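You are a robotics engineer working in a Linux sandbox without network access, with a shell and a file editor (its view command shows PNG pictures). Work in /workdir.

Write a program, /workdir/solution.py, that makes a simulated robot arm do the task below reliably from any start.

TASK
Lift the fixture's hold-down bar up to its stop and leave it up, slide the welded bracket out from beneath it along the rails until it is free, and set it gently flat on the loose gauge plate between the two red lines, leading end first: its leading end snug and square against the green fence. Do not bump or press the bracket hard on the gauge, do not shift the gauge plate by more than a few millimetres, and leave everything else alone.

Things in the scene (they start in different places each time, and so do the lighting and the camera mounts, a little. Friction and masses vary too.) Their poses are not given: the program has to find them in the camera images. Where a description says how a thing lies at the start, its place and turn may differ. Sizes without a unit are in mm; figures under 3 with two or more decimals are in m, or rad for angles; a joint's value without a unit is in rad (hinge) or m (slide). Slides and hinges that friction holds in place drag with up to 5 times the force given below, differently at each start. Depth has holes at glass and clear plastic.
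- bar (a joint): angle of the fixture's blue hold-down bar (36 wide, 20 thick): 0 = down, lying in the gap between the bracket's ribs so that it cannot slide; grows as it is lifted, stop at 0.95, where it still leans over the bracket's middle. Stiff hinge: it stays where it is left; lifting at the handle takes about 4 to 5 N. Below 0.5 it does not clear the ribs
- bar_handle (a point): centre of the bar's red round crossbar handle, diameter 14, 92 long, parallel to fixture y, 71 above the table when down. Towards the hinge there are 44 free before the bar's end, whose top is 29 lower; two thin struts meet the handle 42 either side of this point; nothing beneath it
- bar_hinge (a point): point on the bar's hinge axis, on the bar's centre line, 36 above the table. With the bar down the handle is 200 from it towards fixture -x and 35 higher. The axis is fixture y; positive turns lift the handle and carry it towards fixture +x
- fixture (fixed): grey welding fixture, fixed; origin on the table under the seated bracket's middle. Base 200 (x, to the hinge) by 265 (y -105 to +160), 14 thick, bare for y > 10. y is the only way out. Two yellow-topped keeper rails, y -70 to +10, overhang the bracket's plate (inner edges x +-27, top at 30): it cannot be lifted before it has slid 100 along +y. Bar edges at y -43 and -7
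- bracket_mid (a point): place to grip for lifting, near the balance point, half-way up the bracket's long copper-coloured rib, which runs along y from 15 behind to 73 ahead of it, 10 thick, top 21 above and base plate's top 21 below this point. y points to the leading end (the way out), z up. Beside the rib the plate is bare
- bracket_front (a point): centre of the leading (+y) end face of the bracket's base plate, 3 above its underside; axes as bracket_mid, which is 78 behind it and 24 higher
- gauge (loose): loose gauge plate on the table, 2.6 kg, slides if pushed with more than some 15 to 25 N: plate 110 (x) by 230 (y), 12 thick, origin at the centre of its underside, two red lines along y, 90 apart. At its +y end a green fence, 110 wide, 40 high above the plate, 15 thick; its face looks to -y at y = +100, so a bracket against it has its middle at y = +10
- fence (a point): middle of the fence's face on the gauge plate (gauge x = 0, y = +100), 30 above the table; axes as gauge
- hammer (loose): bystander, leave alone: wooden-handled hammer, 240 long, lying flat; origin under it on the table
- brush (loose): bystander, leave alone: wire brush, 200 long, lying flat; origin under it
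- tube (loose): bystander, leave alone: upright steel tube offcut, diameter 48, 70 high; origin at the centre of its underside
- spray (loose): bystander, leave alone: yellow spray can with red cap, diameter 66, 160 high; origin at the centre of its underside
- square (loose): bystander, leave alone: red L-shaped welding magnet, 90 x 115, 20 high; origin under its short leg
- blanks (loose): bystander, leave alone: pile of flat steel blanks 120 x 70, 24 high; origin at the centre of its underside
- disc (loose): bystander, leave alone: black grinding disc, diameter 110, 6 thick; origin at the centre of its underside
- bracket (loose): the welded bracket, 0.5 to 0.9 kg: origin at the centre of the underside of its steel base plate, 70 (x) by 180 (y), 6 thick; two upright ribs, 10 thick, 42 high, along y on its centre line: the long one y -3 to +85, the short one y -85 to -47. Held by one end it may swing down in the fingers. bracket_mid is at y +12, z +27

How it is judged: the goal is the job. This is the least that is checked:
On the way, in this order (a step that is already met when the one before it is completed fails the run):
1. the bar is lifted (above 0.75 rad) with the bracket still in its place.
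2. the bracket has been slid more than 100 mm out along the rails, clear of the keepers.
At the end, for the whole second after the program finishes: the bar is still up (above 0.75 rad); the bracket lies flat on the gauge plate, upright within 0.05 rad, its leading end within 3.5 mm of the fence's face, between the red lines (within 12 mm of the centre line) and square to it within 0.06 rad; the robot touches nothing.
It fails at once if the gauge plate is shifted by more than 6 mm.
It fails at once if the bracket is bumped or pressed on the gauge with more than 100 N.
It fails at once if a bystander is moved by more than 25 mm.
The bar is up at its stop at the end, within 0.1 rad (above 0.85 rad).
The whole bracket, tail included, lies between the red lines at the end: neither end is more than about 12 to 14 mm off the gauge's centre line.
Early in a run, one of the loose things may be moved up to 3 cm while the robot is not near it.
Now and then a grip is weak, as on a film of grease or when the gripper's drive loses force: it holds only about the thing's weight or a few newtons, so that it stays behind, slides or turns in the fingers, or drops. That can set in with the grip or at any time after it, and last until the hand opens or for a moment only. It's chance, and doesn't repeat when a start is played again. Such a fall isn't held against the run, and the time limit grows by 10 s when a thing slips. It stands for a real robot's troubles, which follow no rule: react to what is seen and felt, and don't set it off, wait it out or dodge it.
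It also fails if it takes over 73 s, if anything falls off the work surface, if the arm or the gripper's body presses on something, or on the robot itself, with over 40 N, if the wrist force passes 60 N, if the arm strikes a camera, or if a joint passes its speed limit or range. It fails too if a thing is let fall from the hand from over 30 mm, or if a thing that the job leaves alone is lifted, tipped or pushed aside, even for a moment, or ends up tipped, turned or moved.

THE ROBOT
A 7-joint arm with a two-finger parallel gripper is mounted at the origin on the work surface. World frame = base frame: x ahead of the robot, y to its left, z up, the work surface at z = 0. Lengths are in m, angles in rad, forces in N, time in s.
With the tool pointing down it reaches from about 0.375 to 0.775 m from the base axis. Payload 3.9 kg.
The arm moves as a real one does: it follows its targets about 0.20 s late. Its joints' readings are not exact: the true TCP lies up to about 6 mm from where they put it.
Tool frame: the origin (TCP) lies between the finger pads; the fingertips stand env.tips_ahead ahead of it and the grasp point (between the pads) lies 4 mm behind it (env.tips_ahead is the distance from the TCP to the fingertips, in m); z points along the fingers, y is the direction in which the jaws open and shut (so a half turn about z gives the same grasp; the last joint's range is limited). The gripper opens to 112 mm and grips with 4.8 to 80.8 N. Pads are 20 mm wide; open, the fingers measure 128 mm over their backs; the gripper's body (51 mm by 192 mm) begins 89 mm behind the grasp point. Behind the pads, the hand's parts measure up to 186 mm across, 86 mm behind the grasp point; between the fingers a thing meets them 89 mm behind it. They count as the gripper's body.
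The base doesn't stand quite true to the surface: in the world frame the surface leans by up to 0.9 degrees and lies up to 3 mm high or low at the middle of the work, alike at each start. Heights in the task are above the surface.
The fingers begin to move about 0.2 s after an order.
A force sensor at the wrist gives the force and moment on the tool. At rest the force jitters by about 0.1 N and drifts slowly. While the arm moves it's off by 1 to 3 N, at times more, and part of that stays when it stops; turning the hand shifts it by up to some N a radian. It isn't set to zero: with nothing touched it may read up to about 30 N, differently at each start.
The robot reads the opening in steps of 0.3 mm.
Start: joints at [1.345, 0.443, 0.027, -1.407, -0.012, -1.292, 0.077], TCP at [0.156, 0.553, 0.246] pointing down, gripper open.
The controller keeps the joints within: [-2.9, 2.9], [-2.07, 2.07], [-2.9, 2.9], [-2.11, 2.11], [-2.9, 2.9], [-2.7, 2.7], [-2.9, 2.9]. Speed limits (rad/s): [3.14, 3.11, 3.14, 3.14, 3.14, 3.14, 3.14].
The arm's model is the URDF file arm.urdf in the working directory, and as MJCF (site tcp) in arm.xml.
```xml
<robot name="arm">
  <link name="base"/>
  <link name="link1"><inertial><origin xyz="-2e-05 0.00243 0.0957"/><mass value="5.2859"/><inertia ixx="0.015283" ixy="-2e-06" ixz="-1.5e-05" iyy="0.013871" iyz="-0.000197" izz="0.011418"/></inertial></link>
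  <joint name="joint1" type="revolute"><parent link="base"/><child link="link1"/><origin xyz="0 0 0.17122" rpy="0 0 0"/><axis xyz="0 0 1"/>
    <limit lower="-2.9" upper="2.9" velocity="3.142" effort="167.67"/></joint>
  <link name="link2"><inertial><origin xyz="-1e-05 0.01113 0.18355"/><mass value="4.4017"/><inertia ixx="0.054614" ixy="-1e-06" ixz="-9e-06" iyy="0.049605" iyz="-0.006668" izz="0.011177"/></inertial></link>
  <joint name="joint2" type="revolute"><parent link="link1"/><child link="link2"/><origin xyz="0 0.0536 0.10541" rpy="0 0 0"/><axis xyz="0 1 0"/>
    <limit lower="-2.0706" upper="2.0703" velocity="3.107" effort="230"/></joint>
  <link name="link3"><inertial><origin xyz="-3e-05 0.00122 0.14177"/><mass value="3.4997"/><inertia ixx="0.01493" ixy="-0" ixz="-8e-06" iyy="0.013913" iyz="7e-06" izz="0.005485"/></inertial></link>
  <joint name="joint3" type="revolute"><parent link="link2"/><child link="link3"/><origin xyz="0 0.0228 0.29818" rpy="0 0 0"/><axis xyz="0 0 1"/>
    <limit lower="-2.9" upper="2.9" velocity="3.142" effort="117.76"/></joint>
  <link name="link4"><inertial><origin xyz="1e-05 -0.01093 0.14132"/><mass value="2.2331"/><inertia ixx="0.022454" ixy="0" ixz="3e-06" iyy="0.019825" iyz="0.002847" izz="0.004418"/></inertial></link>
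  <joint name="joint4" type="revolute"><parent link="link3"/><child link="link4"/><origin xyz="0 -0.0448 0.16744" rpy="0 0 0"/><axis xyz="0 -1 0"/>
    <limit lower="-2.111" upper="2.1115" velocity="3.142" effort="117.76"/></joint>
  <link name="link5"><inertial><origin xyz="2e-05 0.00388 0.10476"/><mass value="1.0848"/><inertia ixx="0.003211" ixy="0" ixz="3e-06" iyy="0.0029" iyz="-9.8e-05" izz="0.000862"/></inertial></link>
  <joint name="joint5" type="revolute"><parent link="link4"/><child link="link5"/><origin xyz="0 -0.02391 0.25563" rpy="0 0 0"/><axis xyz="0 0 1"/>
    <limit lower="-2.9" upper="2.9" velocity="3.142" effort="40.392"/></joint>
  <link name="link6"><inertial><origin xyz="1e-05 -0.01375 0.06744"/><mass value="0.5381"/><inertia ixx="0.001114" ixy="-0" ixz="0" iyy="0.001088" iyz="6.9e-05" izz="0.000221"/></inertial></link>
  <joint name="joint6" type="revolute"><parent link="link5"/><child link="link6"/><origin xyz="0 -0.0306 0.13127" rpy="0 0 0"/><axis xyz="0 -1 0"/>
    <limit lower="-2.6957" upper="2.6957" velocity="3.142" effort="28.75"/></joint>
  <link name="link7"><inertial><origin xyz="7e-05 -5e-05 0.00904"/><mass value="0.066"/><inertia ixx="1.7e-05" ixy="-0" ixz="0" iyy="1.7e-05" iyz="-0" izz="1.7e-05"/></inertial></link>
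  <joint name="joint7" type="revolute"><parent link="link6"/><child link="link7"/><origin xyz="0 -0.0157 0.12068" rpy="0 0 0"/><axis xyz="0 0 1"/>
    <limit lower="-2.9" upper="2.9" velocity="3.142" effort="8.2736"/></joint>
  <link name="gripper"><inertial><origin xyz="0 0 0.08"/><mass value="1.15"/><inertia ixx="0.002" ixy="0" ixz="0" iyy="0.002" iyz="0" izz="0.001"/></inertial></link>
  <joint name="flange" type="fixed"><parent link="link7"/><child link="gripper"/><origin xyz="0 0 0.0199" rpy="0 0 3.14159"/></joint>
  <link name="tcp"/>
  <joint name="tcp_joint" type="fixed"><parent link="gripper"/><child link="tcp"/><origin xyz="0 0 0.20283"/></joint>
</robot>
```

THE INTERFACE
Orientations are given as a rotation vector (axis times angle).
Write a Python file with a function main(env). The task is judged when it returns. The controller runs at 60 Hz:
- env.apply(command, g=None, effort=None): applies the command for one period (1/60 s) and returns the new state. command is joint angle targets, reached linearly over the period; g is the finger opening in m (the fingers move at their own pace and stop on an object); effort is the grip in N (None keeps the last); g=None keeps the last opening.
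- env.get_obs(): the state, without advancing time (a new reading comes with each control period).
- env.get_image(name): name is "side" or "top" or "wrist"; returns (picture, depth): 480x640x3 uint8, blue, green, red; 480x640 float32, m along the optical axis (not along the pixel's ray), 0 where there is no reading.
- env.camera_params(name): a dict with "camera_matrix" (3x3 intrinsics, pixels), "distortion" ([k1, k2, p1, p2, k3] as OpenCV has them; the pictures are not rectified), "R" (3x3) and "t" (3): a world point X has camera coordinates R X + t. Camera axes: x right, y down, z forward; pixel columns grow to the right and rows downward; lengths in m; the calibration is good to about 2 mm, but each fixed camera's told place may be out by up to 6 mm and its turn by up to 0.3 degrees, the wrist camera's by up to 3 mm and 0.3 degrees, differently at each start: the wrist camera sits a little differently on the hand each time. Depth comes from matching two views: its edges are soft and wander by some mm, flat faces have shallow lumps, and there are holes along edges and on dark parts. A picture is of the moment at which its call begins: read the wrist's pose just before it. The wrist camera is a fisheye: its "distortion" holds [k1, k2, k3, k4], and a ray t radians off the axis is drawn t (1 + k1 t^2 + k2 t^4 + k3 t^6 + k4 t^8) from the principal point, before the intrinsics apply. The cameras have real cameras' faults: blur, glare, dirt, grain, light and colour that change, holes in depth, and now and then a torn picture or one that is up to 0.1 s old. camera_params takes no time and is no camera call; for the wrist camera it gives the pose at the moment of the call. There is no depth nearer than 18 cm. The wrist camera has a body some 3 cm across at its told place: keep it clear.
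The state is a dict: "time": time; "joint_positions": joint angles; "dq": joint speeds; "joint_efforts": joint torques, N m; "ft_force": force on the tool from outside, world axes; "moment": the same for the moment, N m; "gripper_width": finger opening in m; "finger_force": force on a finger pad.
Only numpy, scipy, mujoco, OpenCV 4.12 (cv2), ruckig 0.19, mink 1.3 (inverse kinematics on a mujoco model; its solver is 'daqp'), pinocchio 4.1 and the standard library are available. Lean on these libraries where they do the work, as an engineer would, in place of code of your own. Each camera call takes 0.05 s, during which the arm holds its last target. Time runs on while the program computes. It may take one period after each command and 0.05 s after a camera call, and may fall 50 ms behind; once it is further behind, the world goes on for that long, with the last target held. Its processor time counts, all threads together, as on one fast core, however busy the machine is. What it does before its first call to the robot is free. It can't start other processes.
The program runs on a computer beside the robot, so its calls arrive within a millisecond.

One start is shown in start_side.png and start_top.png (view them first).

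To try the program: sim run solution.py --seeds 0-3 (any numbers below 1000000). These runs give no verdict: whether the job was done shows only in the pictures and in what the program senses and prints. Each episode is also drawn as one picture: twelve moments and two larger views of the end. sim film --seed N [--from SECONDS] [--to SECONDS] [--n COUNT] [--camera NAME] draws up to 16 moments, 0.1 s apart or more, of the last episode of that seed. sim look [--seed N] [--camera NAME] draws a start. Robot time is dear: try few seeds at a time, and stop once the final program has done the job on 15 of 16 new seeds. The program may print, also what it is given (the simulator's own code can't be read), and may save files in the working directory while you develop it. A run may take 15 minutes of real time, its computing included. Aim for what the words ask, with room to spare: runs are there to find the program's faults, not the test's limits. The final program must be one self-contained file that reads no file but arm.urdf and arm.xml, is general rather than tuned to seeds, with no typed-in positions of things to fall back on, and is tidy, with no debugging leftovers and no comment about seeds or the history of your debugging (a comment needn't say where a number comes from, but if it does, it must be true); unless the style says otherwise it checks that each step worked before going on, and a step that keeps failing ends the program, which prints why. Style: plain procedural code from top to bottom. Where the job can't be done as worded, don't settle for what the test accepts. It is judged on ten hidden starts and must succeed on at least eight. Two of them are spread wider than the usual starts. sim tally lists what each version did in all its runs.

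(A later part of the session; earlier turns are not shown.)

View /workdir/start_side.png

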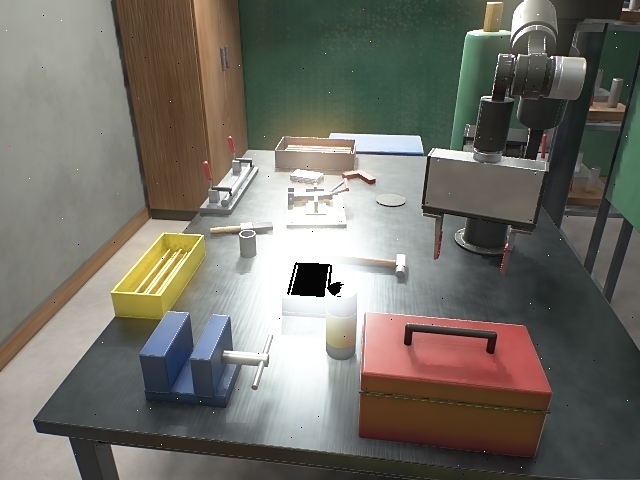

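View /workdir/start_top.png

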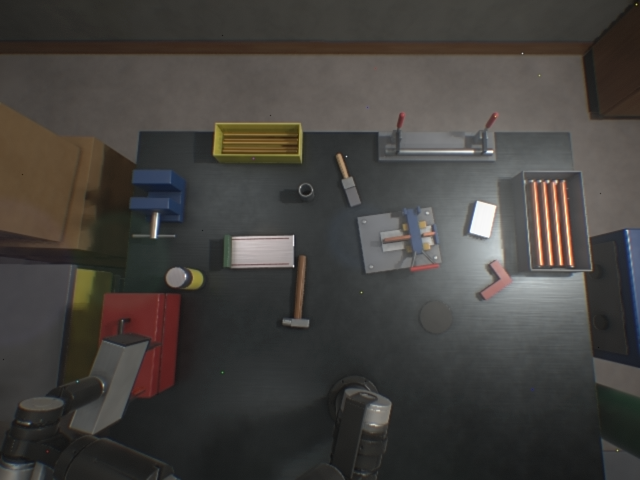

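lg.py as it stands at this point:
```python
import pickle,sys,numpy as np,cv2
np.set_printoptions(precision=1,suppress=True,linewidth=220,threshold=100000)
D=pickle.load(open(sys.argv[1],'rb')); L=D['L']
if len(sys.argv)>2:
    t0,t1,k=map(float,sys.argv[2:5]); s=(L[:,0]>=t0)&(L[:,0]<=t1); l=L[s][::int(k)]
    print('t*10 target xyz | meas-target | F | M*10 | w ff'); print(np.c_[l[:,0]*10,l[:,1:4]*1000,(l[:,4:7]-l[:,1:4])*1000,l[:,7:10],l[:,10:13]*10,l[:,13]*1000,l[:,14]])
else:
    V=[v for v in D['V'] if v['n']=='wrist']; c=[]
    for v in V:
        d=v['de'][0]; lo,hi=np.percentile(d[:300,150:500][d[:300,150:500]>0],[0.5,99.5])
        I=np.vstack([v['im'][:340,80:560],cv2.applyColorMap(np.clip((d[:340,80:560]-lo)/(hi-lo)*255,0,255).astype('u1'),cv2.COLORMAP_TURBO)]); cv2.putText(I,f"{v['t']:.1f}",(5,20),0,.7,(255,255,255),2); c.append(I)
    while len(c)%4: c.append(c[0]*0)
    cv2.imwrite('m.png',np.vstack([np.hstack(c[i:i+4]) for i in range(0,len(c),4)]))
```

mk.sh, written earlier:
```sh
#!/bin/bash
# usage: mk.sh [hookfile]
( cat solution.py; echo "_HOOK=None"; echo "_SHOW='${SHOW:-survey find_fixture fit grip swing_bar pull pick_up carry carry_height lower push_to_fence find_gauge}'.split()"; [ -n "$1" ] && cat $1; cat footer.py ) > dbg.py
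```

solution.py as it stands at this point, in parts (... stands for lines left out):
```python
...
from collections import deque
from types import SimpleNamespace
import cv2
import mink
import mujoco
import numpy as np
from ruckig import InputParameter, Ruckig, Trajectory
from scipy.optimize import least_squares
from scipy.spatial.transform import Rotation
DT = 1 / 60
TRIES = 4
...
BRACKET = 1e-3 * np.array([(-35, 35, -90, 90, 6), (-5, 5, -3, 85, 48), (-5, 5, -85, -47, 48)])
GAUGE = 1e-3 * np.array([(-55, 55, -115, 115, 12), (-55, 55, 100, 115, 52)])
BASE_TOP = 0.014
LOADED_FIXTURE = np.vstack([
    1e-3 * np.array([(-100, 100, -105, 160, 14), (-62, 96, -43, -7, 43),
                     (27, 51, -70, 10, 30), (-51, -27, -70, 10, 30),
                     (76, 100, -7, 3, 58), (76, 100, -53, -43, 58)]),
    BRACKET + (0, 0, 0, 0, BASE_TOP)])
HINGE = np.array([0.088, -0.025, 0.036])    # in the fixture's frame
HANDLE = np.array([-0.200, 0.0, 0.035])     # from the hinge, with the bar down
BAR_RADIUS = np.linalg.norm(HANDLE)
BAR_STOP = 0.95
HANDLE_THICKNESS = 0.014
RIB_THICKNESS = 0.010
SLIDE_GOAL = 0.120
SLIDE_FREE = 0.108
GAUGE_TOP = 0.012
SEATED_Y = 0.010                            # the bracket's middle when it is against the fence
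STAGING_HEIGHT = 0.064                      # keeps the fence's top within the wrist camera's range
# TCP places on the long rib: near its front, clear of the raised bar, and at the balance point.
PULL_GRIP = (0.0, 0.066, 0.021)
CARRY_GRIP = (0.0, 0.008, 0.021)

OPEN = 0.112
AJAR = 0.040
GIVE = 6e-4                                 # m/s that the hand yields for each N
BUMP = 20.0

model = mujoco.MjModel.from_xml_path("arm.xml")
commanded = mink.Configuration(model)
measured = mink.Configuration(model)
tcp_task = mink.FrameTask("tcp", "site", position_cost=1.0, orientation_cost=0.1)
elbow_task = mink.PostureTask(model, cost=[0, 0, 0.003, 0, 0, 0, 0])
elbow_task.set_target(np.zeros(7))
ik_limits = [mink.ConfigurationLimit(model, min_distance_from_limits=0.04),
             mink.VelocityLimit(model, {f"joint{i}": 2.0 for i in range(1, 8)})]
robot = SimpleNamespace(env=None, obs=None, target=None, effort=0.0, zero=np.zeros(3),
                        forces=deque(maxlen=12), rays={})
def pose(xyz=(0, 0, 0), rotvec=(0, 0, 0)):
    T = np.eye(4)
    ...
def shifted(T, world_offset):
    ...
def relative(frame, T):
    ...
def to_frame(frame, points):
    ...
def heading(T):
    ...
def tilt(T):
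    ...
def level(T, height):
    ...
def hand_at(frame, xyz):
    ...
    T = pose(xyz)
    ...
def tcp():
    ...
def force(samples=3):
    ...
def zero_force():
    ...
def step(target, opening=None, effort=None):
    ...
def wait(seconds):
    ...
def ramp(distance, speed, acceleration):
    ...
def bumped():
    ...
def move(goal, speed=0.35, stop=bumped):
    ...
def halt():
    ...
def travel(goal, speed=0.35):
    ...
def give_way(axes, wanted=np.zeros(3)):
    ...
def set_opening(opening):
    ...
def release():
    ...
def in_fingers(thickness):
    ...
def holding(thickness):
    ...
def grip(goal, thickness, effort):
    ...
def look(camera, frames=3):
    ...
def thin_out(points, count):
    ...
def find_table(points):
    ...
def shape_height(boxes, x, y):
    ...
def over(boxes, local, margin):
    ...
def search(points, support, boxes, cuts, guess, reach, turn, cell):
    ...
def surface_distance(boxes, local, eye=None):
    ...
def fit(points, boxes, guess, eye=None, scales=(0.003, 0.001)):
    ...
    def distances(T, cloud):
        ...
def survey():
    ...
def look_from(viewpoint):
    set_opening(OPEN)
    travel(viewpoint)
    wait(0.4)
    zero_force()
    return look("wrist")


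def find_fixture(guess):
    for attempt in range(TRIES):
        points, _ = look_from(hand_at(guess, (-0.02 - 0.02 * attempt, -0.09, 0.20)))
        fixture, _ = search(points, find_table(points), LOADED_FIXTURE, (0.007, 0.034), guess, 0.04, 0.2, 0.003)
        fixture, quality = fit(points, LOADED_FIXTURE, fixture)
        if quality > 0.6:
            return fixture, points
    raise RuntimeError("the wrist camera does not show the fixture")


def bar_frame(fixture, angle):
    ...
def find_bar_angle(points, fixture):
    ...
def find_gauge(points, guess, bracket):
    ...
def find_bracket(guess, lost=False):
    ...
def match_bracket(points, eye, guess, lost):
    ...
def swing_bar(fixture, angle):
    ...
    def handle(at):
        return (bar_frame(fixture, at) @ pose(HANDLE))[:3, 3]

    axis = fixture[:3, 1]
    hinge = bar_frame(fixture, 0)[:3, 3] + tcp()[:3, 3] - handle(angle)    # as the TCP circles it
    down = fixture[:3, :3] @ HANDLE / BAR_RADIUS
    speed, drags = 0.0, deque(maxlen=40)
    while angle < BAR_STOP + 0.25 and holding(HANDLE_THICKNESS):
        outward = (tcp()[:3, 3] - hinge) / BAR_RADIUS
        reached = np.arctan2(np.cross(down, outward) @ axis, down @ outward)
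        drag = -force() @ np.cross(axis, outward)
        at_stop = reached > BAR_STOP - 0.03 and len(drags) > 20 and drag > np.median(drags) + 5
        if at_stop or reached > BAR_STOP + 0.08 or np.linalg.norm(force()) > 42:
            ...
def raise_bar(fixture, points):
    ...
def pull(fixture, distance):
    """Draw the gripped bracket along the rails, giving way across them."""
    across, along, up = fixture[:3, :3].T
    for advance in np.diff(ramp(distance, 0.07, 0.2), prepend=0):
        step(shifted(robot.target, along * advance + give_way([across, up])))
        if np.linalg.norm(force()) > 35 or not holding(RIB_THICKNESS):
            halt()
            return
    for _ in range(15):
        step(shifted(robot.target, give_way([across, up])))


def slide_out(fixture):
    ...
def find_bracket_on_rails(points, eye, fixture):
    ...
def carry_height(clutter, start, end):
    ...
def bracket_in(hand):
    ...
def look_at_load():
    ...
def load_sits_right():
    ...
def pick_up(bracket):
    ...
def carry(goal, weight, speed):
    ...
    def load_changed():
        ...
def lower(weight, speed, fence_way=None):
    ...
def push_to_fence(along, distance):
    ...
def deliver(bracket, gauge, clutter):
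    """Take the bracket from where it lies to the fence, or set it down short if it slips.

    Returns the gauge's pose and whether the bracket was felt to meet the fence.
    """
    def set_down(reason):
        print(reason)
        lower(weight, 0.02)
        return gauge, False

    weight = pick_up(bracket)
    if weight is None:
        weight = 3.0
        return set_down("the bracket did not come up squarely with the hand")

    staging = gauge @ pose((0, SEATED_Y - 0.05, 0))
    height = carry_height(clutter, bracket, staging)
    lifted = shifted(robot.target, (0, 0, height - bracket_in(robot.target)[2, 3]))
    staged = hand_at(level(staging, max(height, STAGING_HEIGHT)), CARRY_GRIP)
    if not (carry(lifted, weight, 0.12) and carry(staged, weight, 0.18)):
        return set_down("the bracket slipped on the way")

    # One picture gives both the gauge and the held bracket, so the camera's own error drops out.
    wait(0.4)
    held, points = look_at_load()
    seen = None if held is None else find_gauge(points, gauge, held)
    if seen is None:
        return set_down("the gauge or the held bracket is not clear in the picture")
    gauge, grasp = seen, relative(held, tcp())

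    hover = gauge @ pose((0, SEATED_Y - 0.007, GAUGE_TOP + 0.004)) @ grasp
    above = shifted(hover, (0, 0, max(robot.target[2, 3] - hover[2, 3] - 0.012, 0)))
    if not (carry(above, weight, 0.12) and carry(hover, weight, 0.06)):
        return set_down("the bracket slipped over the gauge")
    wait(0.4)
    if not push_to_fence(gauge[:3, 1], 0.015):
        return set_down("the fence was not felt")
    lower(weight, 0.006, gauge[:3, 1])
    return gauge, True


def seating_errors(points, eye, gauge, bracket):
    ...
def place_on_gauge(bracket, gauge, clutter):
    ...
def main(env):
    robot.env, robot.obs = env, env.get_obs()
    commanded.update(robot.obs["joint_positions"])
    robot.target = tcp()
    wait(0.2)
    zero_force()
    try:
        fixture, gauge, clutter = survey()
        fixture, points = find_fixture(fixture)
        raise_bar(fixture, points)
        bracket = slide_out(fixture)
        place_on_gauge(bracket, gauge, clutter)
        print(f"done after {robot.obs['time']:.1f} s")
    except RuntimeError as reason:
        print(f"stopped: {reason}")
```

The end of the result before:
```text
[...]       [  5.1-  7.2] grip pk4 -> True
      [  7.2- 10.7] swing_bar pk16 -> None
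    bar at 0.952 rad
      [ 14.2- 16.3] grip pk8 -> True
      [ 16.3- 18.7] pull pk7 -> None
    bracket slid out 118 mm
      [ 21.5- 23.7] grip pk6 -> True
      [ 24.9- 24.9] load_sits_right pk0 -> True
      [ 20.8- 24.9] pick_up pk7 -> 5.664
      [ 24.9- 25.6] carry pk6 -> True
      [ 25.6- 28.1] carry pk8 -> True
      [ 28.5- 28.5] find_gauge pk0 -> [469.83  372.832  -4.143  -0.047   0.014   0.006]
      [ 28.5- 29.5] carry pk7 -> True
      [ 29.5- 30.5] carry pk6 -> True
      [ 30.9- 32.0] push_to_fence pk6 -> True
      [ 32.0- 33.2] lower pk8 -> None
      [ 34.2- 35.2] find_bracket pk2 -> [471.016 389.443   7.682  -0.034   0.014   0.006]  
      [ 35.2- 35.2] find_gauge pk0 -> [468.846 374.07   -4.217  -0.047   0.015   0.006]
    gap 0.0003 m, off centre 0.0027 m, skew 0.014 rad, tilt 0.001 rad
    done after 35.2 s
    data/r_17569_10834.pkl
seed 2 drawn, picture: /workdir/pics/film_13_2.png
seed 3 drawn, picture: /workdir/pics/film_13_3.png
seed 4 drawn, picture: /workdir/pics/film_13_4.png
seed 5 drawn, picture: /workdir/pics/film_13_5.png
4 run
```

```bash
cd /workdir; python3 lg.py data/r_17569_10827.pkl 16.3 19.6 5; python3 lg.py data/r_17569_10827.pkl 31 34 6; python3 lg.py data/r_17569_10827.pkl 10 11.3 6; python3 - <<'E'
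import pickle,numpy as np
np.set_printoptions(precision=2,suppress=True,linewidth=200)
L=pickle.load(open('data/r_17569_10827.pkl','rb'))['L']
print(np.c_[L[:,0],L[:,15:]][:500:25])
E
```

View /workdir/pics/film_13_2.png

```text
t*10 target xyz | meas-target | F | M*10 | w ff
[[ 163.1  478.  -222.3   34.7    0.2    0.2   -0.1   -1.4    0.3    7.3    1.6    5.9   -2.     9.7   47.1]
 [ 163.9  478.  -222.3   34.7    0.3    0.2   -0.1   -1.3    0.2    7.3    1.5    5.8   -2.     9.7   49.9]
 [ 164.8  477.9 -222.3   34.7    0.4    0.1   -0.1   -1.2    0.3    7.1    1.6    5.9   -2.     9.7   49.9]
 [ 165.6  477.8 -222.3   34.7    0.4    0.1   -0.1   -1.3    0.3    7.2    1.6    5.8   -2.     9.7   49.9]
 [ 166.4  477.8 -222.2   35.     0.5    0.    -0.4   -1.2    0.3    7.2    1.6    5.9   -2.     9.7   49.9]
 [ 167.2  477.9 -221.2   35.3    0.4   -1.    -0.7   -1.3    0.3    7.1    1.7    5.8   -2.     9.7   49.9]
 [ 168.1  478.2 -218.9   35.7    0.    -3.3   -1.1   -0.2   -1.     9.9   -0.8    3.7   -1.7    9.7   49.9]
 [ 168.9  478.8 -215.2   36.3   -0.4   -6.5   -1.7   -1.8   -5.2   15.3   -8.9    6.3   -0.6    9.7   49.9]
 [ 169.8  479.5 -210.1   37.1   -0.7   -9.9   -2.6   -1.6   -6.8   23.7  -12.6    7.2   -0.6    9.7   49.9]
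 [ 170.6  480.4 -204.4   38.4   -0.8  -12.7   -3.8   -0.4   -6.    22.1  -12.3    5.2   -0.4    9.7   49.9]
 [ 171.4  481.4 -198.6   39.4   -1.4  -13.7   -4.9   -0.5   -4.6   13.6   -9.3    2.6   -0.     9.7   49.9]
 [ 172.2  482.3 -192.9   40.1   -2.3  -13.6   -5.5   -0.2   -2.7    6.3   -6.2    1.6   -0.2    9.7   49.9]
 [ 173.1  483.2 -187.1   40.3   -3.3  -13.3   -5.8    0.1   -1.9    0.9   -4.     0.2   -0.3    9.7   49.9]
 [ 173.9  484.2 -181.4   40.3   -4.2  -12.8   -5.5   -0.3   -0.3   -5.6   -0.8    1.    -0.6    9.7   49.9]
 [ 174.8  485.1 -175.6   40.    -4.5  -12.4   -4.1   -0.1   -1.4   -9.3    4.3    0.5   -0.4    9.7   49.9]
 [ 175.6  486.  -169.8   39.5   -4.1  -12.1   -2.4    0.2    0.3   -8.5    6.1    1.2   -0.7    9.7   49.9]
 [ 176.4  487.  -164.1   39.1   -3.3  -12.2   -1.1   -0.6   -0.5   -8.3    5.8    0.7   -0.5    9.7   49.9]
 [ 177.2  487.9 -158.3   38.7   -2.7  -12.4   -0.2   -0.2   -0.9   -9.5    5.9    0.8   -0.5    9.7   49.9]
 [ 178.1  488.8 -152.6   38.2   -2.5  -12.5    0.3    0.1   -0.    -9.1    6.1    1.    -0.6    9.7   49.9]
 [ 178.9  489.7 -146.8   37.8   -2.3  -12.6    0.6   -0.3   -0.7   -9.     5.8    1.    -0.5    9.7   49.9]
 [ 179.8  490.6 -141.    37.4   -2.1  -12.7    0.8   -1.    -0.2   -8.4    5.7    0.9   -0.5    9.7   49.9]
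 [ 180.6  491.5 -135.3   37.    -2.   -12.8    0.9    0.1   -0.6   -8.3    5.7    1.    -0.5    9.7   49.9]
 [ 181.4  492.5 -129.5   36.6   -2.   -12.8    0.9    0.4    0.2   -9.1    5.8    1.    -0.5    9.7   49.9]
 [ 182.2  493.4 -123.8   36.2   -2.   -12.9    0.9    0.9   -0.4   -8.8    5.8    1.    -0.5    9.7   49.9]
 [ 183.1  494.4 -118.    35.7   -2.1  -12.9    0.9    0.4    0.2   -8.5    5.8    1.1   -0.5    9.7   49.9]
 [ 183.9  495.3 -112.6   35.3   -2.   -12.6    0.9    0.    -1.2   -9.2    5.9    1.    -0.5    9.7   49.9]
 [ 184.8  495.9 -108.4   34.9   -1.7  -11.1    1.     0.5    0.5   -8.9    6.     1.    -0.5    9.7   49.9]
 [ 185.6  496.4 -105.6   34.5   -1.3   -8.7    1.1   -0.1    0.4   -8.7    4.6    1.4   -0.4    9.7   49.9]
 [ 186.4  496.6 -104.1   34.    -0.7   -5.8    1.2    0.1    0.1   -7.3    3.9    1.8   -0.5    9.7   49.9]
 [ 187.2  496.7 -103.8   33.7   -0.1   -3.     1.4    0.5    0.1   -7.     3.2    2.1   -0.5    9.7   49.9]
 [ 188.1  496.7 -103.8   33.3    0.2   -1.3    1.6    0.1   -0.1   -6.5    2.4    2.3   -0.4    9.7   49.9]
 [ 188.9  496.7 -103.8   33.     0.5   -0.6    1.9   -0.1   -0.3   -6.6    1.7    2.7   -0.4    9.7   49.9]
 [ 189.8  496.7 -103.8   32.6    0.6   -0.3    2.1   -0.2   -0.2   -6.5    1.2    2.9   -0.5    9.7   49.9]
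 [ 190.6  496.7 -103.8   32.6    0.7   -0.3    2.1   -0.6   -0.4   -6.1    0.9    3.3   -0.6    9.7   39.9]
 [ 191.4  496.7 -103.8   32.6    0.8   -0.3    2.1   -0.6   -0.5   -6.     0.7    3.6   -0.8    9.7   39.9]
 [ 192.2  496.7 -103.8   32.6    1.1   -0.3    2.1    0.4   -0.3    0.6    0.6    1.3   -0.5   11.1    0. ]
 [ 193.1  496.7 -103.8   32.6    1.2   -0.2    2.1   -0.3    0.1   -0.7    0.9    2.1   -0.4   19.4    0. ]
 [ 193.9  496.7 -103.8   32.6    1.2   -0.2    2.1    0.1    0.1   -0.5    0.9    1.8   -0.5   29.4    0. ]
 [ 194.8  496.7 -103.8   33.7    1.    -0.1    0.5    0.1    0.    -0.5    0.8    1.7   -0.5   37.6    0. ]
 [ 195.6  496.8 -103.8   41.3    0.7   -0.    -7.5   -0.2   -0.    -1.     0.8    1.8   -0.5   39.6    0. ]]
t*10 target xyz | meas-target | F | M*10 | w ff
[[310.1 519.6 277.8  32.8   0.2   0.    0.3   0.3  -0.8  -8.2   0.2   1.2  -0.5   9.7  75. ]
 [311.1 519.6 277.8  32.8  -0.    0.4   0.2   0.   -0.3  -8.4   1.2   1.9  -0.5   9.7  75. ]
 [312.1 519.7 278.4  32.8  -0.2  -0.2   0.2   0.   -0.4  -8.3   0.9   1.7  -0.5   9.7  75. ]
 [313.1 519.8 279.   32.8  -0.4  -0.7  -0.    0.2  -0.4  -8.2   1.    1.7  -0.4   9.7  75. ]
 [314.1 519.9 279.6  32.8  -0.7  -1.2  -0.3   0.   -0.2  -8.2   0.9   1.7  -0.5   9.7  75. ]
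 [315.1 520.  280.2  32.8  -1.1  -1.5  -0.7   0.2  -0.   -8.4   1.    1.7  -0.5   9.7  75. ]
 [316.1 520.1 280.8  32.8  -1.6  -1.8  -1.1   0.1  -0.1  -8.8   1.    1.7  -0.5   9.7  75. ]
 [317.1 520.2 281.4  32.8  -1.5  -1.8  -1.2  -0.2  -0.2  -8.4   0.7   2.1  -0.5   9.7  75. ]
 [318.1 520.3 282.   32.8  -0.5  -1.2  -0.7   0.3  -0.4  -8.2   1.    1.6  -0.4   9.7  75. ]
 [319.1 520.4 282.6  32.8  -0.   -0.9  -0.3  -0.1   0.3  -8.5   1.1   1.5  -0.4   9.7  75. ]
 [320.1 520.5 283.2  32.8  -0.2  -1.   -0.2  -0.3   0.1  -8.5   0.9   1.8  -0.5   9.7  75. ]
 [321.1 520.6 283.8  32.8  -0.3  -1.2  -0.2  -0.2  -1.6  -8.5  -1.9   1.8  -1.    9.7  75. ]
 [322.1 520.7 284.4  32.8  -0.6  -1.6  -0.2  -0.6  -3.   -8.2  -5.7   2.4  -1.5   9.7  75. ]
 [323.1 520.7 284.5  32.4  -0.7  -1.6   0.1  -0.7  -4.8  -7.6 -10.    3.2  -2.1   9.7  75. ]
 [324.1 520.7 284.4  31.8  -0.6  -1.    0.6  -1.3  -4.5  -7.7  -8.6   4.1  -1.6   9.7  75. ]
 [325.1 520.7 284.3  31.2  -0.7  -0.7   0.9  -1.2  -4.6  -7.6  -8.5   2.9  -1.8   9.7  75. ]
 [326.1 520.7 284.3  30.6  -0.8  -0.6   1.1  -0.8  -4.   -7.7  -7.3   2.2  -1.9   9.7  75. ]
 [327.1 520.6 284.2  30.   -0.9  -0.5   1.3  -1.3  -4.   -7.6  -7.7   3.5  -1.6   9.7  75. ]
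 [328.1 520.6 284.1  29.4  -0.7  -0.3   1.4  -1.6  -4.8  -7.9  -9.7   4.9  -1.4   9.7  75. ]
 [329.1 520.6 284.   28.8  -0.    0.2   1.4  -2.   -4.5  -8.1  -9.1   5.   -1.2   9.7  75. ]
 [330.1 520.6 283.9  28.2   0.4   0.6   1.6  -1.4  -4.7  -7.9  -9.2   4.9  -1.3   9.7  75. ]
 [331.1 520.6 283.8  27.6   0.9   0.9   1.8  -1.6  -4.4  -7.8  -9.1   4.8  -1.3   9.7  75. ]
 [332.1 520.6 283.7  27.    1.2   1.2   2.1  -1.6  -5.2  -3.2 -11.    6.5  -1.7   9.7  75. ]
 [333.1 521.7 284.9  29.    0.    0.   -0.   -3.1  -5.7   1.  -12.    9.7  -1.6   9.7  75. ]
 [334.1 521.7 284.9  29.    0.    0.   -0.   -2.9  -5.3   0.7 -11.4   8.9  -1.7   9.7  40. ]
 [335.1 521.7 284.9  29.    0.    0.   -0.   -2.8  -5.3   0.5 -11.2   8.7  -1.7   9.7  40. ]
 [336.1 521.7 284.9  29.    0.7   0.7   0.   -0.   -0.1   0.4   0.9   1.7  -0.5  12.5   0. ]
 [337.1 521.7 284.9  29.    0.8   1.    0.   -0.   -0.3   0.4   0.9   1.7  -0.6  23.4   0. ]
 [338.1 521.7 284.9  29.2   0.8   0.9  -0.2   0.2  -0.4   0.1   0.7   1.7  -0.5  35.3   0. ]
 [339.1 521.8 284.9  33.4   0.8   1.   -4.3  -0.1  -0.5   0.1   0.8   1.8  -0.6  39.3   0. ]]
t*10 target xyz | meas-target | F | M*10 | w ff
[[ 100.1  455.6 -310.2  204.8  -10.     1.2   -1.2  -10.5    2.6   -0.5    6.    29.5   -1.    13.1   60. ]
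 [ 101.1  457.7 -310.5  206.3   -8.1    0.9   -0.    -9.3    1.6   -2.9    6.    28.1   -1.1   13.1   60. ]
 [ 102.1  459.4 -310.7  207.3   -6.7    0.6    0.8   -8.7    1.8   -3.1    5.8   24.9   -1.    13.1   60. ]
 [ 103.1  461.1 -311.   208.3   -6.1    0.5    1.2   -8.3    1.1   -4.2    4.4   25.3   -0.8   13.1   60. ]
 [ 104.1  462.9 -311.3  209.2   -5.9    0.5    1.5   -8.2    1.8   -4.6    5.8   23.6   -1.    13.1   60. ]
 [ 105.1  464.7 -311.5  210.    -5.9    0.5    1.6   -8.4    2.    -3.9    5.4   24.4   -0.9   13.1   60. ]
 [ 106.1  466.5 -311.8  210.8   -6.     0.5    1.7   -8.1    1.3   -4.2    4.7   23.5   -0.9   13.1   60. ]
 [ 107.1  468.3 -312.1  211.6   -6.     0.4    1.8   -7.9    2.2   -4.5    4.9   26.    -0.7   13.1   60. ]
 [ 108.1  470.1 -312.3  212.5   -6.1    0.4    1.9   -8.8    1.3   -3.6    4.1   26.6   -0.8   13.1   60. ]
 [ 109.1  464.2 -311.9  214.5    0.    -0.     0.   -14.1    0.4   -8.7    2.7   33.9   -0.2   13.1   60. ]
 [ 110.1  464.2 -311.9  214.5   -0.    -0.     0.1  -11.5    0.5   -5.3    3.    27.8   -0.3   13.4   40. ]
 [ 111.1  464.2 -311.9  214.5   -0.    -0.     0.1  -10.3   -0.3   -7.5    0.7   23.8   -0.2   13.4   40. ]
 [ 112.1  464.2 -311.9  214.5    0.3   -0.1    0.3   -2.7   -0.6   -0.4    0.1    5.3   -0.4   14.8    1. ]]
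[[ 0.02  1.34  0.44  0.03 -1.41 -0.01 -1.29  0.08]
 [ 0.91  1.36  0.45  0.   -1.4   0.   -1.29  0.07]
 [ 1.32  1.28  0.31 -0.   -1.62  0.   -1.22 -0.03]
 [ 1.74  1.08  0.11 -0.   -1.89  0.   -1.15 -0.25]
 [ 2.16  0.78 -0.03 -0.03 -2.05  0.   -1.13 -0.6 ]
 [ 2.58  0.51 -0.04 -0.2  -2.07 -0.   -1.11 -1.05]
 [ 2.99 -0.11  0.04 -0.01 -2.01 -0.   -1.09 -1.49]
 [ 3.41 -0.42  0.23 -0.01 -1.8  -0.   -1.11 -1.81]
 [ 3.83 -0.6   0.45 -0.01 -1.51 -0.   -1.18 -2.01]
 [ 4.24 -0.64  0.49 -0.   -1.44 -0.   -1.21 -2.04]
 [ 4.92 -0.64  0.49 -0.   -1.46 -0.   -1.2  -2.04]
 [ 5.34 -0.59  0.46 -0.   -1.74 -0.04 -1.05 -1.97]
 [ 5.76 -0.57  0.45 -0.   -1.81 -0.06 -0.99 -1.95]
 [ 6.17 -0.57  0.5  -0.   -1.86 -0.06 -0.9  -1.94]
 [ 6.59 -0.57  0.51 -0.   -1.87 -0.06 -0.88 -1.94]
 [ 7.01 -0.57  0.51 -0.   -1.87 -0.06 -0.88 -1.94]
 [ 7.42 -0.58  0.51 -0.   -1.87 -0.06 -0.88 -1.94]
 [ 7.84 -0.58  0.51  0.   -1.87 -0.06 -0.88 -1.94]
 [ 8.26 -0.58  0.49  0.   -1.85 -0.06 -0.93 -1.94]
 [ 8.68 -0.56  0.46  0.   -1.78 -0.06 -1.03 -1.94]]
```

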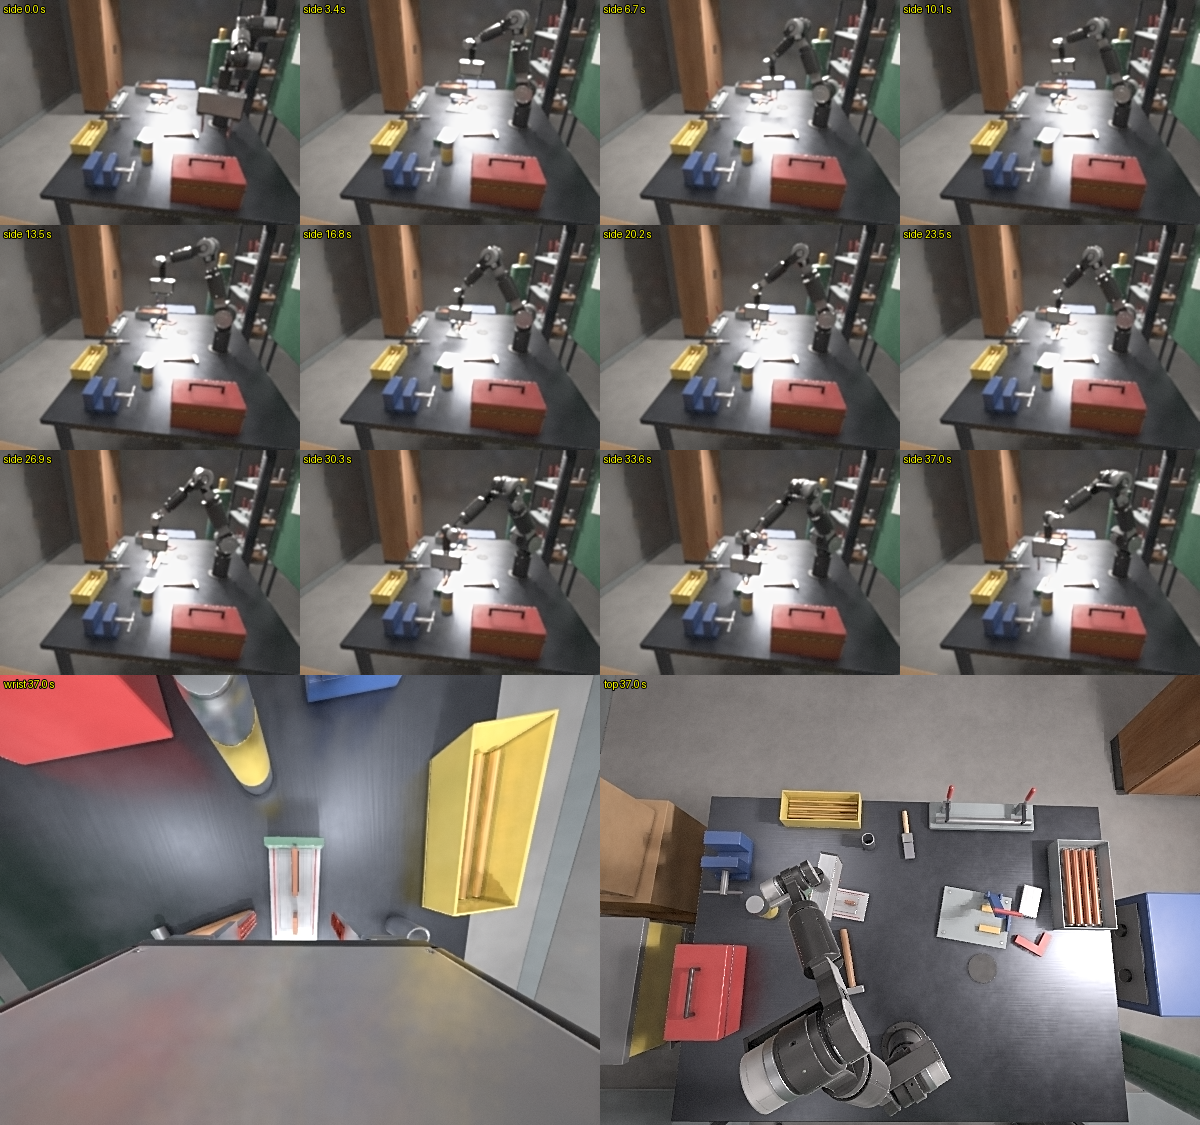

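```bash
cd /workdir; python3 - <<'E'
s=open('solution.py').read()
def R(a,b):
    global s
    assert a in s,a
    s=s.replace(a,b)
R("""    for advance in np.diff(ramp(distance, 0.07, 0.2), prepend=0):
        step(shifted(robot.target, along * advance + give_way([across, up])))
""","""    for advance in np.diff(ramp(distance, 0.07, 0.06), prepend=0):
        step(shifted(robot.target, along * advance + give_way([across]) + 0.4 * give_way([up])))
""")
R("""    for _ in range(15):
        step(shifted(robot.target, give_way([across, up])))
""","    wait(0.2)\n")
R("SEATED_Y - 0.007","SEATED_Y - 0.008"); R("gauge[:3, 1], 0.015","gauge[:3, 1], 0.017")
R("""def find_fixture(guess):
""","""def swing_towards(place):
    \"\"\"Go half-way to `place` round the base, since the straight line passes too close to it.\"\"\"
    here = robot.target[:3, 3]
    bearing = (np.arctan2(place[1], place[0]) - np.arctan2(here[1], here[0])) / 2
    halfway = robot.target.copy()
    halfway[:3, 3] = Rotation.from_rotvec((0, 0, bearing)).apply(here) * (0.9, 0.9, 1)
    travel(halfway)


def find_fixture(guess):
""")
R("        fixture, points = find_fixture(fixture)","        swing_towards(fixture[:3, 3])\n        fixture, points = find_fixture(fixture)")
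open('solution.py','w').write(s)
E
cat > hook.tmpl <<'E'
_st=dict(t0=None,on=False,done=False)
def _HOOK(opening,effort):
    t=robot.obs['time']
    if _st['done']: return opening,effort
    if _st['t0'] is None and (@COND@): _st['t0']=t; print('  INJECT',t,tcp()[:3,3])
    if _st['t0'] is None: return opening,effort
    if opening is not None and opening>0.02: _st['done']=True; return opening,effort
    if t-_st['t0']>@DUR@: _st['done']=True; _st['eff']=1; robot.env.apply(commanded.q,0.0,75.0); return opening,effort
    robot.obs=robot.env.apply(commanded.q,@OPEN@,4.8) if t==_st['t0'] else robot.obs
    return opening,effort
def holding(thickness): return in_fingers(thickness) and (@GREASE@ or robot.obs["finger_force"] > 0.6 * robot.effort)
E
cat > inj.sh <<'E'
#!/bin/bash
# name seed cond dur open grease
sed "s/@COND@/$3/; s/@DUR@/$4/; s/@OPEN@/$5/; s/@GREASE@/$6/" hook.tmpl > h_$1.py; ./mk.sh h_$1.py; cp dbg.py dbg_$1.py
E
chmod +x inj.sh
export SHOW="swing_bar pull pick_up load_sits_right carry lower push_to_fence find_gauge find_bracket"
./inj.sh a 2 "'carry' in _stack and tcp()[1,3]>0.10" 0.3 0.014 True
./inj.sh b 5 "'carry' in _stack and tcp()[1,3]>0.12" 0.3 0.014 True
./inj.sh c 0 "'carry' in _stack and tcp()[1,3]>-0.1" 99 0.0 True
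./inj.sh d 4 "'swing_bar' in _stack and tcp()[2,3]>0.12" 0.4 0.02 True
sim run dbg_a.py --seeds 2; sim run dbg_b.py --seeds 5; sim run dbg_c.py --seeds 0; sim run dbg_d.py --seeds 4
```

```text
seed 2: ran (46.7 s, 1.07 s of it while the program computed)
  peaks (forces smoothed over 0.04 s; joint_speed as a share of its limit): {'wrist_N': 31.27, 'joint_speed': 0.26}
  printed:
      [  8.1- 11.6] swing_bar pk18 -> None
    bar at 0.952 rad
      [ 17.2- 20.4] pull pk34 -> None
    bracket slid out 120 mm
      [ 26.5- 26.5] load_sits_right pk0 -> True
      [ 22.4- 26.5] pick_up pk10 -> 8.783
      [ 26.5- 27.1] carry pk10 -> True
      INJECT 28.9083 [0.51  0.102 0.08 ]
      [ 27.1- 29.6] carry pk10 -> False
    the bracket slipped on the way
      [ 29.6- 29.7] lower pk1 -> None
      [ 30.8- 31.8] find_bracket pk2 -> [522.561 139.529   7.348  -0.272  -0.006  -0.114]  
      [ 36.3- 36.3] load_sits_right pk0 -> True
      [ 31.8- 36.3] pick_up pk10 -> 8.399
      [ 36.3- 36.9] carry pk9 -> True
      [ 36.9- 37.9] carry pk10 -> True
      [ 38.3- 38.3] find_gauge pk0 -> [517.259 264.402  -3.734  -0.167   0.013   0.003]
      [ 38.3- 39.2] carry pk9 -> True
      [ 39.2- 40.2] carry pk9 -> True
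      [ 40.6- 42.0] push_to_fence pk9 -> True
      [ 42.0- 43.1] lower pk9 -> None
      [ 44.1- 45.1] find_bracket pk2 -> [520.929 281.826   8.039  -0.166   0.012   0.004]  
      [ 45.1- 45.1] find_gauge pk0 -> [516.476 267.231  -3.938  -0.168   0.013   0.003]
    gap 0.0009 m, off centre 0.0018 m, skew 0.000 rad, tilt 0.001 rad
    done after 45.1 s
    data/r_17658_17957.pkl
seed 2 drawn, picture: /workdir/pics/film_14_2.png
1 run
seed 5: ran (46.71 s, 1.04 s of it while the program computed)
  peaks (forces smoothed over 0.04 s; joint_speed as a share of its limit): {'wrist_N': 15.69, 'joint_speed': 0.26}
  printed:
      [  7.7- 11.2] swing_bar pk17 -> None
    bar at 0.952 rad
      [ 16.8- 20.0] pull pk9 -> None
    bracket slid out 118 mm
      [ 26.1- 26.1] load_sits_right pk0 -> True
      [ 22.1- 26.1] pick_up pk7 -> 5.175
      [ 26.1- 26.9] carry pk6 -> True
      INJECT 28.0083 [0.554 0.12  0.075]
      [ 26.9- 28.7] carry pk7 -> False
    the bracket slipped on the way
      [ 28.7- 28.8] lower pk1 -> None
      [ 29.9- 30.9] find_bracket pk2 -> [545.124 161.899  -3.722  -0.099   0.015   0.001]  
      [ 35.4- 35.4] load_sits_right pk0 -> True
      [ 30.9- 35.4] pick_up pk7 -> 5.646
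      [ 35.4- 36.3] carry pk7 -> True
      [ 36.3- 37.7] carry pk6 -> True
      [ 38.1- 38.1] find_gauge pk0 -> [469.64  372.824  -4.069  -0.044   0.014   0.006]
      [ 38.1- 39.0] carry pk6 -> True
      [ 39.0- 40.1] carry pk6 -> True
      [ 40.5- 41.9] push_to_fence pk6 -> True
      [ 41.9- 43.1] lower pk8 -> None
      [ 44.1- 45.1] find_bracket pk3 -> [470.644 389.983   7.667  -0.037   0.013   0.006]  
      [ 45.1- 45.1] find_gauge pk0 -> [468.796 374.316  -4.198  -0.044   0.015   0.006]
    gap 0.0002 m, off centre 0.0020 m, skew 0.010 rad, tilt 0.001 rad
    done after 45.1 s
    data/r_17696_19832.pkl
seed 5 drawn, picture: /workdir/pics/film_15_5.png
1 run
seed 0: ran (38.02 s, 0.78 s of it while the program computed)
  peaks (forces smoothed over 0.04 s; joint_speed as a share of its limit): {'wrist_N': 28.77, 'joint_speed': 0.26}
  printed:
      [  8.1- 11.8] swing_bar pk16 -> None
    bar at 0.942 rad
      [ 17.4- 20.5] pull pk30 -> None
    bracket slid out 121 mm
      [ 26.7- 26.7] load_sits_right pk0 -> True
      [ 22.6- 26.7] pick_up pk10 -> 8.965
      [ 26.7- 27.2] carry pk10 -> True
      INJECT 27.9167 [ 0.581 -0.098  0.062]
      [ 27.2- 29.8] carry pk11 -> True
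      [ 30.2- 30.2] find_gauge pk0 -> [563.174 258.425  -2.053   0.262   0.019   0.005]
      [ 30.2- 31.2] carry pk10 -> True
      [ 31.2- 32.1] carry pk10 -> True
      [ 32.5- 33.8] push_to_fence pk9 -> True
      [ 33.8- 34.4] lower pk9 -> None
      [ 35.4- 36.4] find_bracket pk3 -> [558.807 273.149   9.78    0.269   0.02    0.007]  
      [ 36.4- 36.4] find_gauge pk0 -> [562.356 259.254  -2.22    0.258   0.018   0.005]
    gap 0.0006 m, off centre 0.0009 m, skew 0.010 rad, tilt 0.003 rad
    done after 36.4 s
    data/r_17725_21721.pkl
seed 0 drawn, picture: /workdir/pics/film_16_0.png
1 run
seed 4: ran (42.36 s, 0.72 s of it while the program computed)
  peaks (forces smoothed over 0.04 s; joint_speed as a share of its limit): {'wrist_N': 18.76, 'joint_speed': 0.26}
  printed:
      INJECT 8.8333 [ 0.512 -0.138  0.121]
      [  7.6-  9.2] swing_bar pk16 -> None
    bar at 0.496 rad
      [ 13.9- 16.3] swing_bar pk19 -> None
    bar at 0.951 rad
      [ 21.9- 25.1] pull pk19 -> None
    bracket slid out 118 mm
      [ 31.2- 31.2] load_sits_right pk0 -> True
      [ 27.2- 31.2] pick_up pk10 -> 7.222
      [ 31.2- 31.9] carry pk8 -> True
      [ 31.9- 33.5] carry pk9 -> True
      [ 34.0- 34.0] find_gauge pk0 -> [526.255 273.947  -6.611   0.316   0.016   0.006]
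      [ 34.0- 35.0] carry pk9 -> True
      [ 35.0- 36.0] carry pk8 -> True
      [ 36.4- 37.7] push_to_fence pk8 -> True
      [ 37.7- 38.8] lower pk10 -> None
      [ 39.8- 40.8] find_bracket pk2 -> [522.291 288.175   5.031   0.325   0.014   0.004]  
      [ 40.8- 40.8] find_gauge pk0 -> [525.705 273.872  -6.981   0.316   0.015   0.005]
    gap 0.0005 m, off centre 0.0015 m, skew 0.006 rad, tilt 0.001 rad
    done after 40.8 s
    data/r_17759_23515.pkl
seed 4 drawn, picture: /workdir/pics/film_17_4.png
1 run
```

```bash
cd /workdir; python3 - <<'E'
s=open('solution.py').read()
def R(a,b):
    global s
    assert a in s,a
    s=s.replace(a,b)
R("""    for advance in np.diff(ramp(distance, 0.07, 0.06), prepend=0):
        step(shifted(robot.target, along * advance + give_way([across]) + 0.4 * give_way([up])))
        if np.linalg.norm(force()) > 35 or""","""    raised = np.zeros(3)
    for advance in np.diff(ramp(distance, 0.07, 0.06), prepend=0):
        # Upwards the hand yields like a spring, so that it does not ride up into the keepers.
        rise = 1.5 * give_way([up], -3.0 * up) - raised * DT / 0.4
        raised += rise
        step(shifted(robot.target, along * advance + give_way([across]) + rise))
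        if np.linalg.norm(force()) > OVERLOAD or""")
R("np.linalg.norm(force()) > 42","np.linalg.norm(force()) > OVERLOAD")
R("BUMP = 20.0\n","BUMP = 20.0                                 # force that ends a free move\nOVERLOAD = 42.0                             # force that ends a lift or a pull\n")
open('solution.py','w').write(s)
E
export SHOW="swing_bar pull pick_up carry push_to_fence find_gauge"; ./mk.sh;  sim run dbg.py --seeds 2,6,7,8 > o.txt; cat o.txt; python3 lg.py $(grep -o 'data/r_.*pkl' o.txt | head -1) 17 20.6 8
```

```text
seed 2: ran (38.38 s, 0.82 s of it while the program computed)
  peaks (forces smoothed over 0.04 s; joint_speed as a share of its limit): {'wrist_N': 20.13, 'joint_speed': 0.26}
  printed:
      [  8.1- 11.6] swing_bar pk17 -> None
    bar at 0.953 rad
      [ 17.2- 20.4] pull pk22 -> None
    bracket slid out 120 mm
      [ 22.5- 26.5] pick_up pk10 -> 8.702
      [ 26.5- 27.1] carry pk10 -> True
      [ 27.1- 29.7] carry pk20 -> True
      [ 30.1- 30.1] find_gauge pk0 -> [516.251 264.762  -3.773  -0.166   0.013   0.003]
      [ 30.1- 31.1] carry pk10 -> True
      [ 31.1- 32.0] carry pk10 -> True
      [ 32.4- 33.6] push_to_fence pk9 -> True
      [ 36.7- 36.7] find_gauge pk0 -> [516.134 267.41   -3.923  -0.167   0.013   0.004]
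    gap 0.0007 m, off centre 0.0021 m, skew 0.006 rad, tilt 0.002 rad
    done after 36.7 s
    data/r_17821_25253.pkl
seed 6: ran (38.01 s, 0.78 s of it while the program computed)
  peaks (forces smoothed over 0.04 s; joint_speed as a share of its limit): {'wrist_N': 19.34, 'joint_speed': 0.31}
  printed:
      [  7.7- 11.1] swing_bar pk18 -> None
    bar at 0.943 rad
      [ 16.7- 19.9] pull pk21 -> None
    bracket slid out 120 mm
      [ 22.0- 26.0] pick_up pk7 -> 6.013
      [ 26.0- 27.0] carry pk8 -> True
      [ 27.0- 29.1] carry pk8 -> True
      [ 29.5- 29.5] find_gauge pk0 -> [584.282 333.4    -0.133   0.483   0.015   0.008]
      [ 29.5- 30.5] carry pk7 -> True
      [ 30.5- 31.6] carry pk8 -> True
      [ 32.0- 33.2] push_to_fence pk7 -> True
      [ 36.4- 36.4] find_gauge pk0 -> [583.834 333.88   -0.216   0.48    0.015   0.006]
    gap 0.0005 m, off centre 0.0024 m, skew 0.018 rad, tilt 0.001 rad
    done after 36.4 s
    data/r_17821_25256.pkl
seed 7: ran (38.58 s, 0.73 s of it while the program computed)
  peaks (forces smoothed over 0.04 s; joint_speed as a share of its limit): {'wrist_N': 19.58, 'joint_speed': 0.26}
  printed:
      [  8.0- 11.6] swing_bar pk18 -> None
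    bar at 0.953 rad
      [ 17.1- 20.3] pull pk22 -> None
    bracket slid out 118 mm
      [ 22.4- 26.5] pick_up pk10 -> 8.367
      [ 26.5- 27.2] carry pk10 -> True
      [ 27.2- 29.9] carry pk11 -> True
      [ 30.3- 30.3] find_gauge pk0 -> [461.006 305.587  -1.397   0.172   0.013   0.009]
      [ 30.3- 31.2] carry pk10 -> True
      [ 31.2- 32.2] carry pk10 -> True
      [ 32.6- 33.9] push_to_fence pk9 -> True
      [ 37.0- 37.0] find_gauge pk0 -> [460.851 307.229  -1.439   0.179   0.013   0.008]
    gap 0.0003 m, off centre 0.0009 m, skew 0.001 rad, tilt 0.002 rad
    done after 37.0 s
    data/r_17823_25252.pkl
seed 8: ran (36.83 s, 0.73 s of it while the program computed)
  peaks (forces smoothed over 0.04 s; joint_speed as a share of its limit): {'wrist_N': 19.98, 'joint_speed': 0.3}
  printed:
      [  7.7- 11.3] swing_bar pk17 -> None
    bar at 0.944 rad
      [ 16.9- 20.0] pull pk22 -> None
    bracket slid out 118 mm
      [ 22.1- 26.2] pick_up pk10 -> 8.288
      [ 26.2- 26.8] carry pk10 -> True
      [ 26.8- 28.1] carry pk10 -> True
      [ 28.5- 28.5] find_gauge pk0 -> [526.186 187.092  -3.31   -0.295   0.012   0.003]
      [ 28.5- 29.5] carry pk10 -> True
      [ 29.5- 30.6] carry pk9 -> True
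      [ 31.0- 32.2] push_to_fence pk9 -> True
      [ 35.2- 35.2] find_gauge pk0 -> [525.428 189.692  -3.639  -0.294   0.012   0.004]
    gap 0.0010 m, off centre 0.0027 m, skew 0.007 rad, tilt 0.001 rad
    done after 35.2 s
    data/r_17822_25254.pkl
seed 2 drawn, picture: /workdir/pics/film_21_2.png
seed 6 drawn, picture: /workdir/pics/film_21_6.png
seed 7 drawn, picture: /workdir/pics/film_21_7.png
seed 8 drawn, picture: /workdir/pics/film_21_8.png
4 run
t*10 target xyz | meas-target | F | M*10 | w ff
[[ 170.1  478.1 -222.2   34.7    0.     0.    -0.1   -0.9   -0.     6.1    1.7    5.6   -2.     9.7   50. ]
 [ 171.4  478.  -222.2   34.7    0.1    0.    -0.1   -0.7   -0.     6.     1.6    5.6   -2.     9.7   50. ]
 [ 172.8  477.9 -222.1   35.2    0.2   -0.    -0.6   -0.9   -0.1    6.     1.7    5.7   -2.     9.7   50. ]
 [ 174.1  478.  -221.5   36.     0.1   -0.7   -1.4   -1.     0.     6.     1.6    5.6   -2.     9.7   50. ]
 [ 175.4  478.2 -219.7   36.6   -0.1   -2.3   -2.    -1.4   -1.7    5.6   -1.9    6.9   -1.7    9.7   50. ]
 [ 176.8  478.6 -217.    37.    -0.1   -4.1   -2.4   -1.1   -3.8   10.5   -6.6    5.8   -0.6    9.7   50. ]
 [ 178.1  479.2 -213.1   38.    -0.1   -6.1   -3.5   -1.5   -5.1   19.4  -10.2    6.6   -0.6    9.7   50. ]
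 [ 179.4  480.  -208.3   39.2   -0.4   -7.5   -4.7    0.2   -4.5   11.3   -7.8    2.7   -0.1    9.7   50. ]
 [ 180.8  481.  -202.4   39.2   -1.5   -8.5   -4.6    0.    -2.7    5.9   -5.6    1.8   -0.2    9.7   50. ]
 [ 182.1  482.2 -195.4   38.8   -2.5   -9.7   -4.2    0.9   -2.8    1.5   -4.7    0.3   -0.2    9.7   50. ]
 [ 183.4  483.6 -187.4   37.8   -4.2  -10.3   -2.9    0.8   -1.3   -5.7   -0.7    1.1   -0.4    9.7   50. ]
 [ 184.8  485.  -178.4   36.6   -3.8  -11.6   -0.9    0.6    0.2   -7.9    4.2    0.9   -0.5    9.7   50. ]
 [ 186.1  486.6 -169.2   35.5   -3.1  -12.3    0.3   -0.3   -0.8   -8.6    4.9    1.2   -0.5    9.7   50. ]
 [ 187.4  488.1 -160.    34.9   -2.3  -12.2    0.6    0.8    0.8   -7.6    3.5    1.7   -0.5    9.7   50. ]
 [ 188.8  489.6 -150.8   34.5   -2.   -12.5    0.6    0.1   -0.6   -7.4    1.9    2.3   -0.4    9.7   50. ]
 [ 190.1  491.2 -141.6   34.2   -1.9  -12.6    0.5   -0.1   -0.4   -6.7    0.6    2.7   -0.4    9.7   50. ]
 [ 191.4  492.6 -133.2   34.1   -1.7  -11.9    0.4    0.5   -1.1   -5.6   -0.3    3.2   -0.3    9.7   50. ]
 [ 192.8  493.8 -125.9   34.2   -1.5  -10.6    0.1    0.3   -1.5   -4.7   -0.9    3.4   -0.3    9.7   50. ]
 [ 194.1  494.8 -119.6   34.3   -1.3   -9.2    0.    -0.2   -1.1   -5.6   -1.5    3.4   -0.3    9.7   50. ]
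 [ 195.4  495.7 -114.3   34.3   -1.1   -7.6    0.    -0.    -0.5   -4.9   -1.2    3.4   -0.3    9.7   50. ]
 [ 196.8  496.4 -110.1   34.3   -0.9   -6.1   -0.     0.1   -1.1   -4.8   -1.1    3.5   -0.3    9.7   50. ]
 [ 198.1  496.9 -107.    34.4   -0.7   -4.7   -0.1    0.    -0.6   -4.8   -1.1    3.4   -0.3    9.7   50. ]
 [ 199.4  497.2 -104.9   34.4   -0.5   -3.2   -0.1    0.2   -0.3   -5.3   -0.9    3.4   -0.3    9.7   50. ]
 [ 200.8  497.4 -103.9   34.3   -0.2   -1.6   -0.1   -0.1   -0.8   -4.8   -0.7    3.3   -0.3    9.7   50. ]
 [ 202.1  497.4 -103.7   34.4   -0.    -0.3   -0.1   -0.2   -0.5   -5.1   -1.     3.3   -0.3    9.7   50. ]
 [ 203.4  497.4 -103.7   34.4    0.1    0.2   -0.1   -0.1   -1.1   -5.1   -1.1    3.4   -0.3    9.7   50. ]
 [ 204.8  497.4 -103.7   34.4    0.1    0.3   -0.1   -0.1   -0.9   -5.    -1.2    3.3   -0.3    9.7   40. ]]
```

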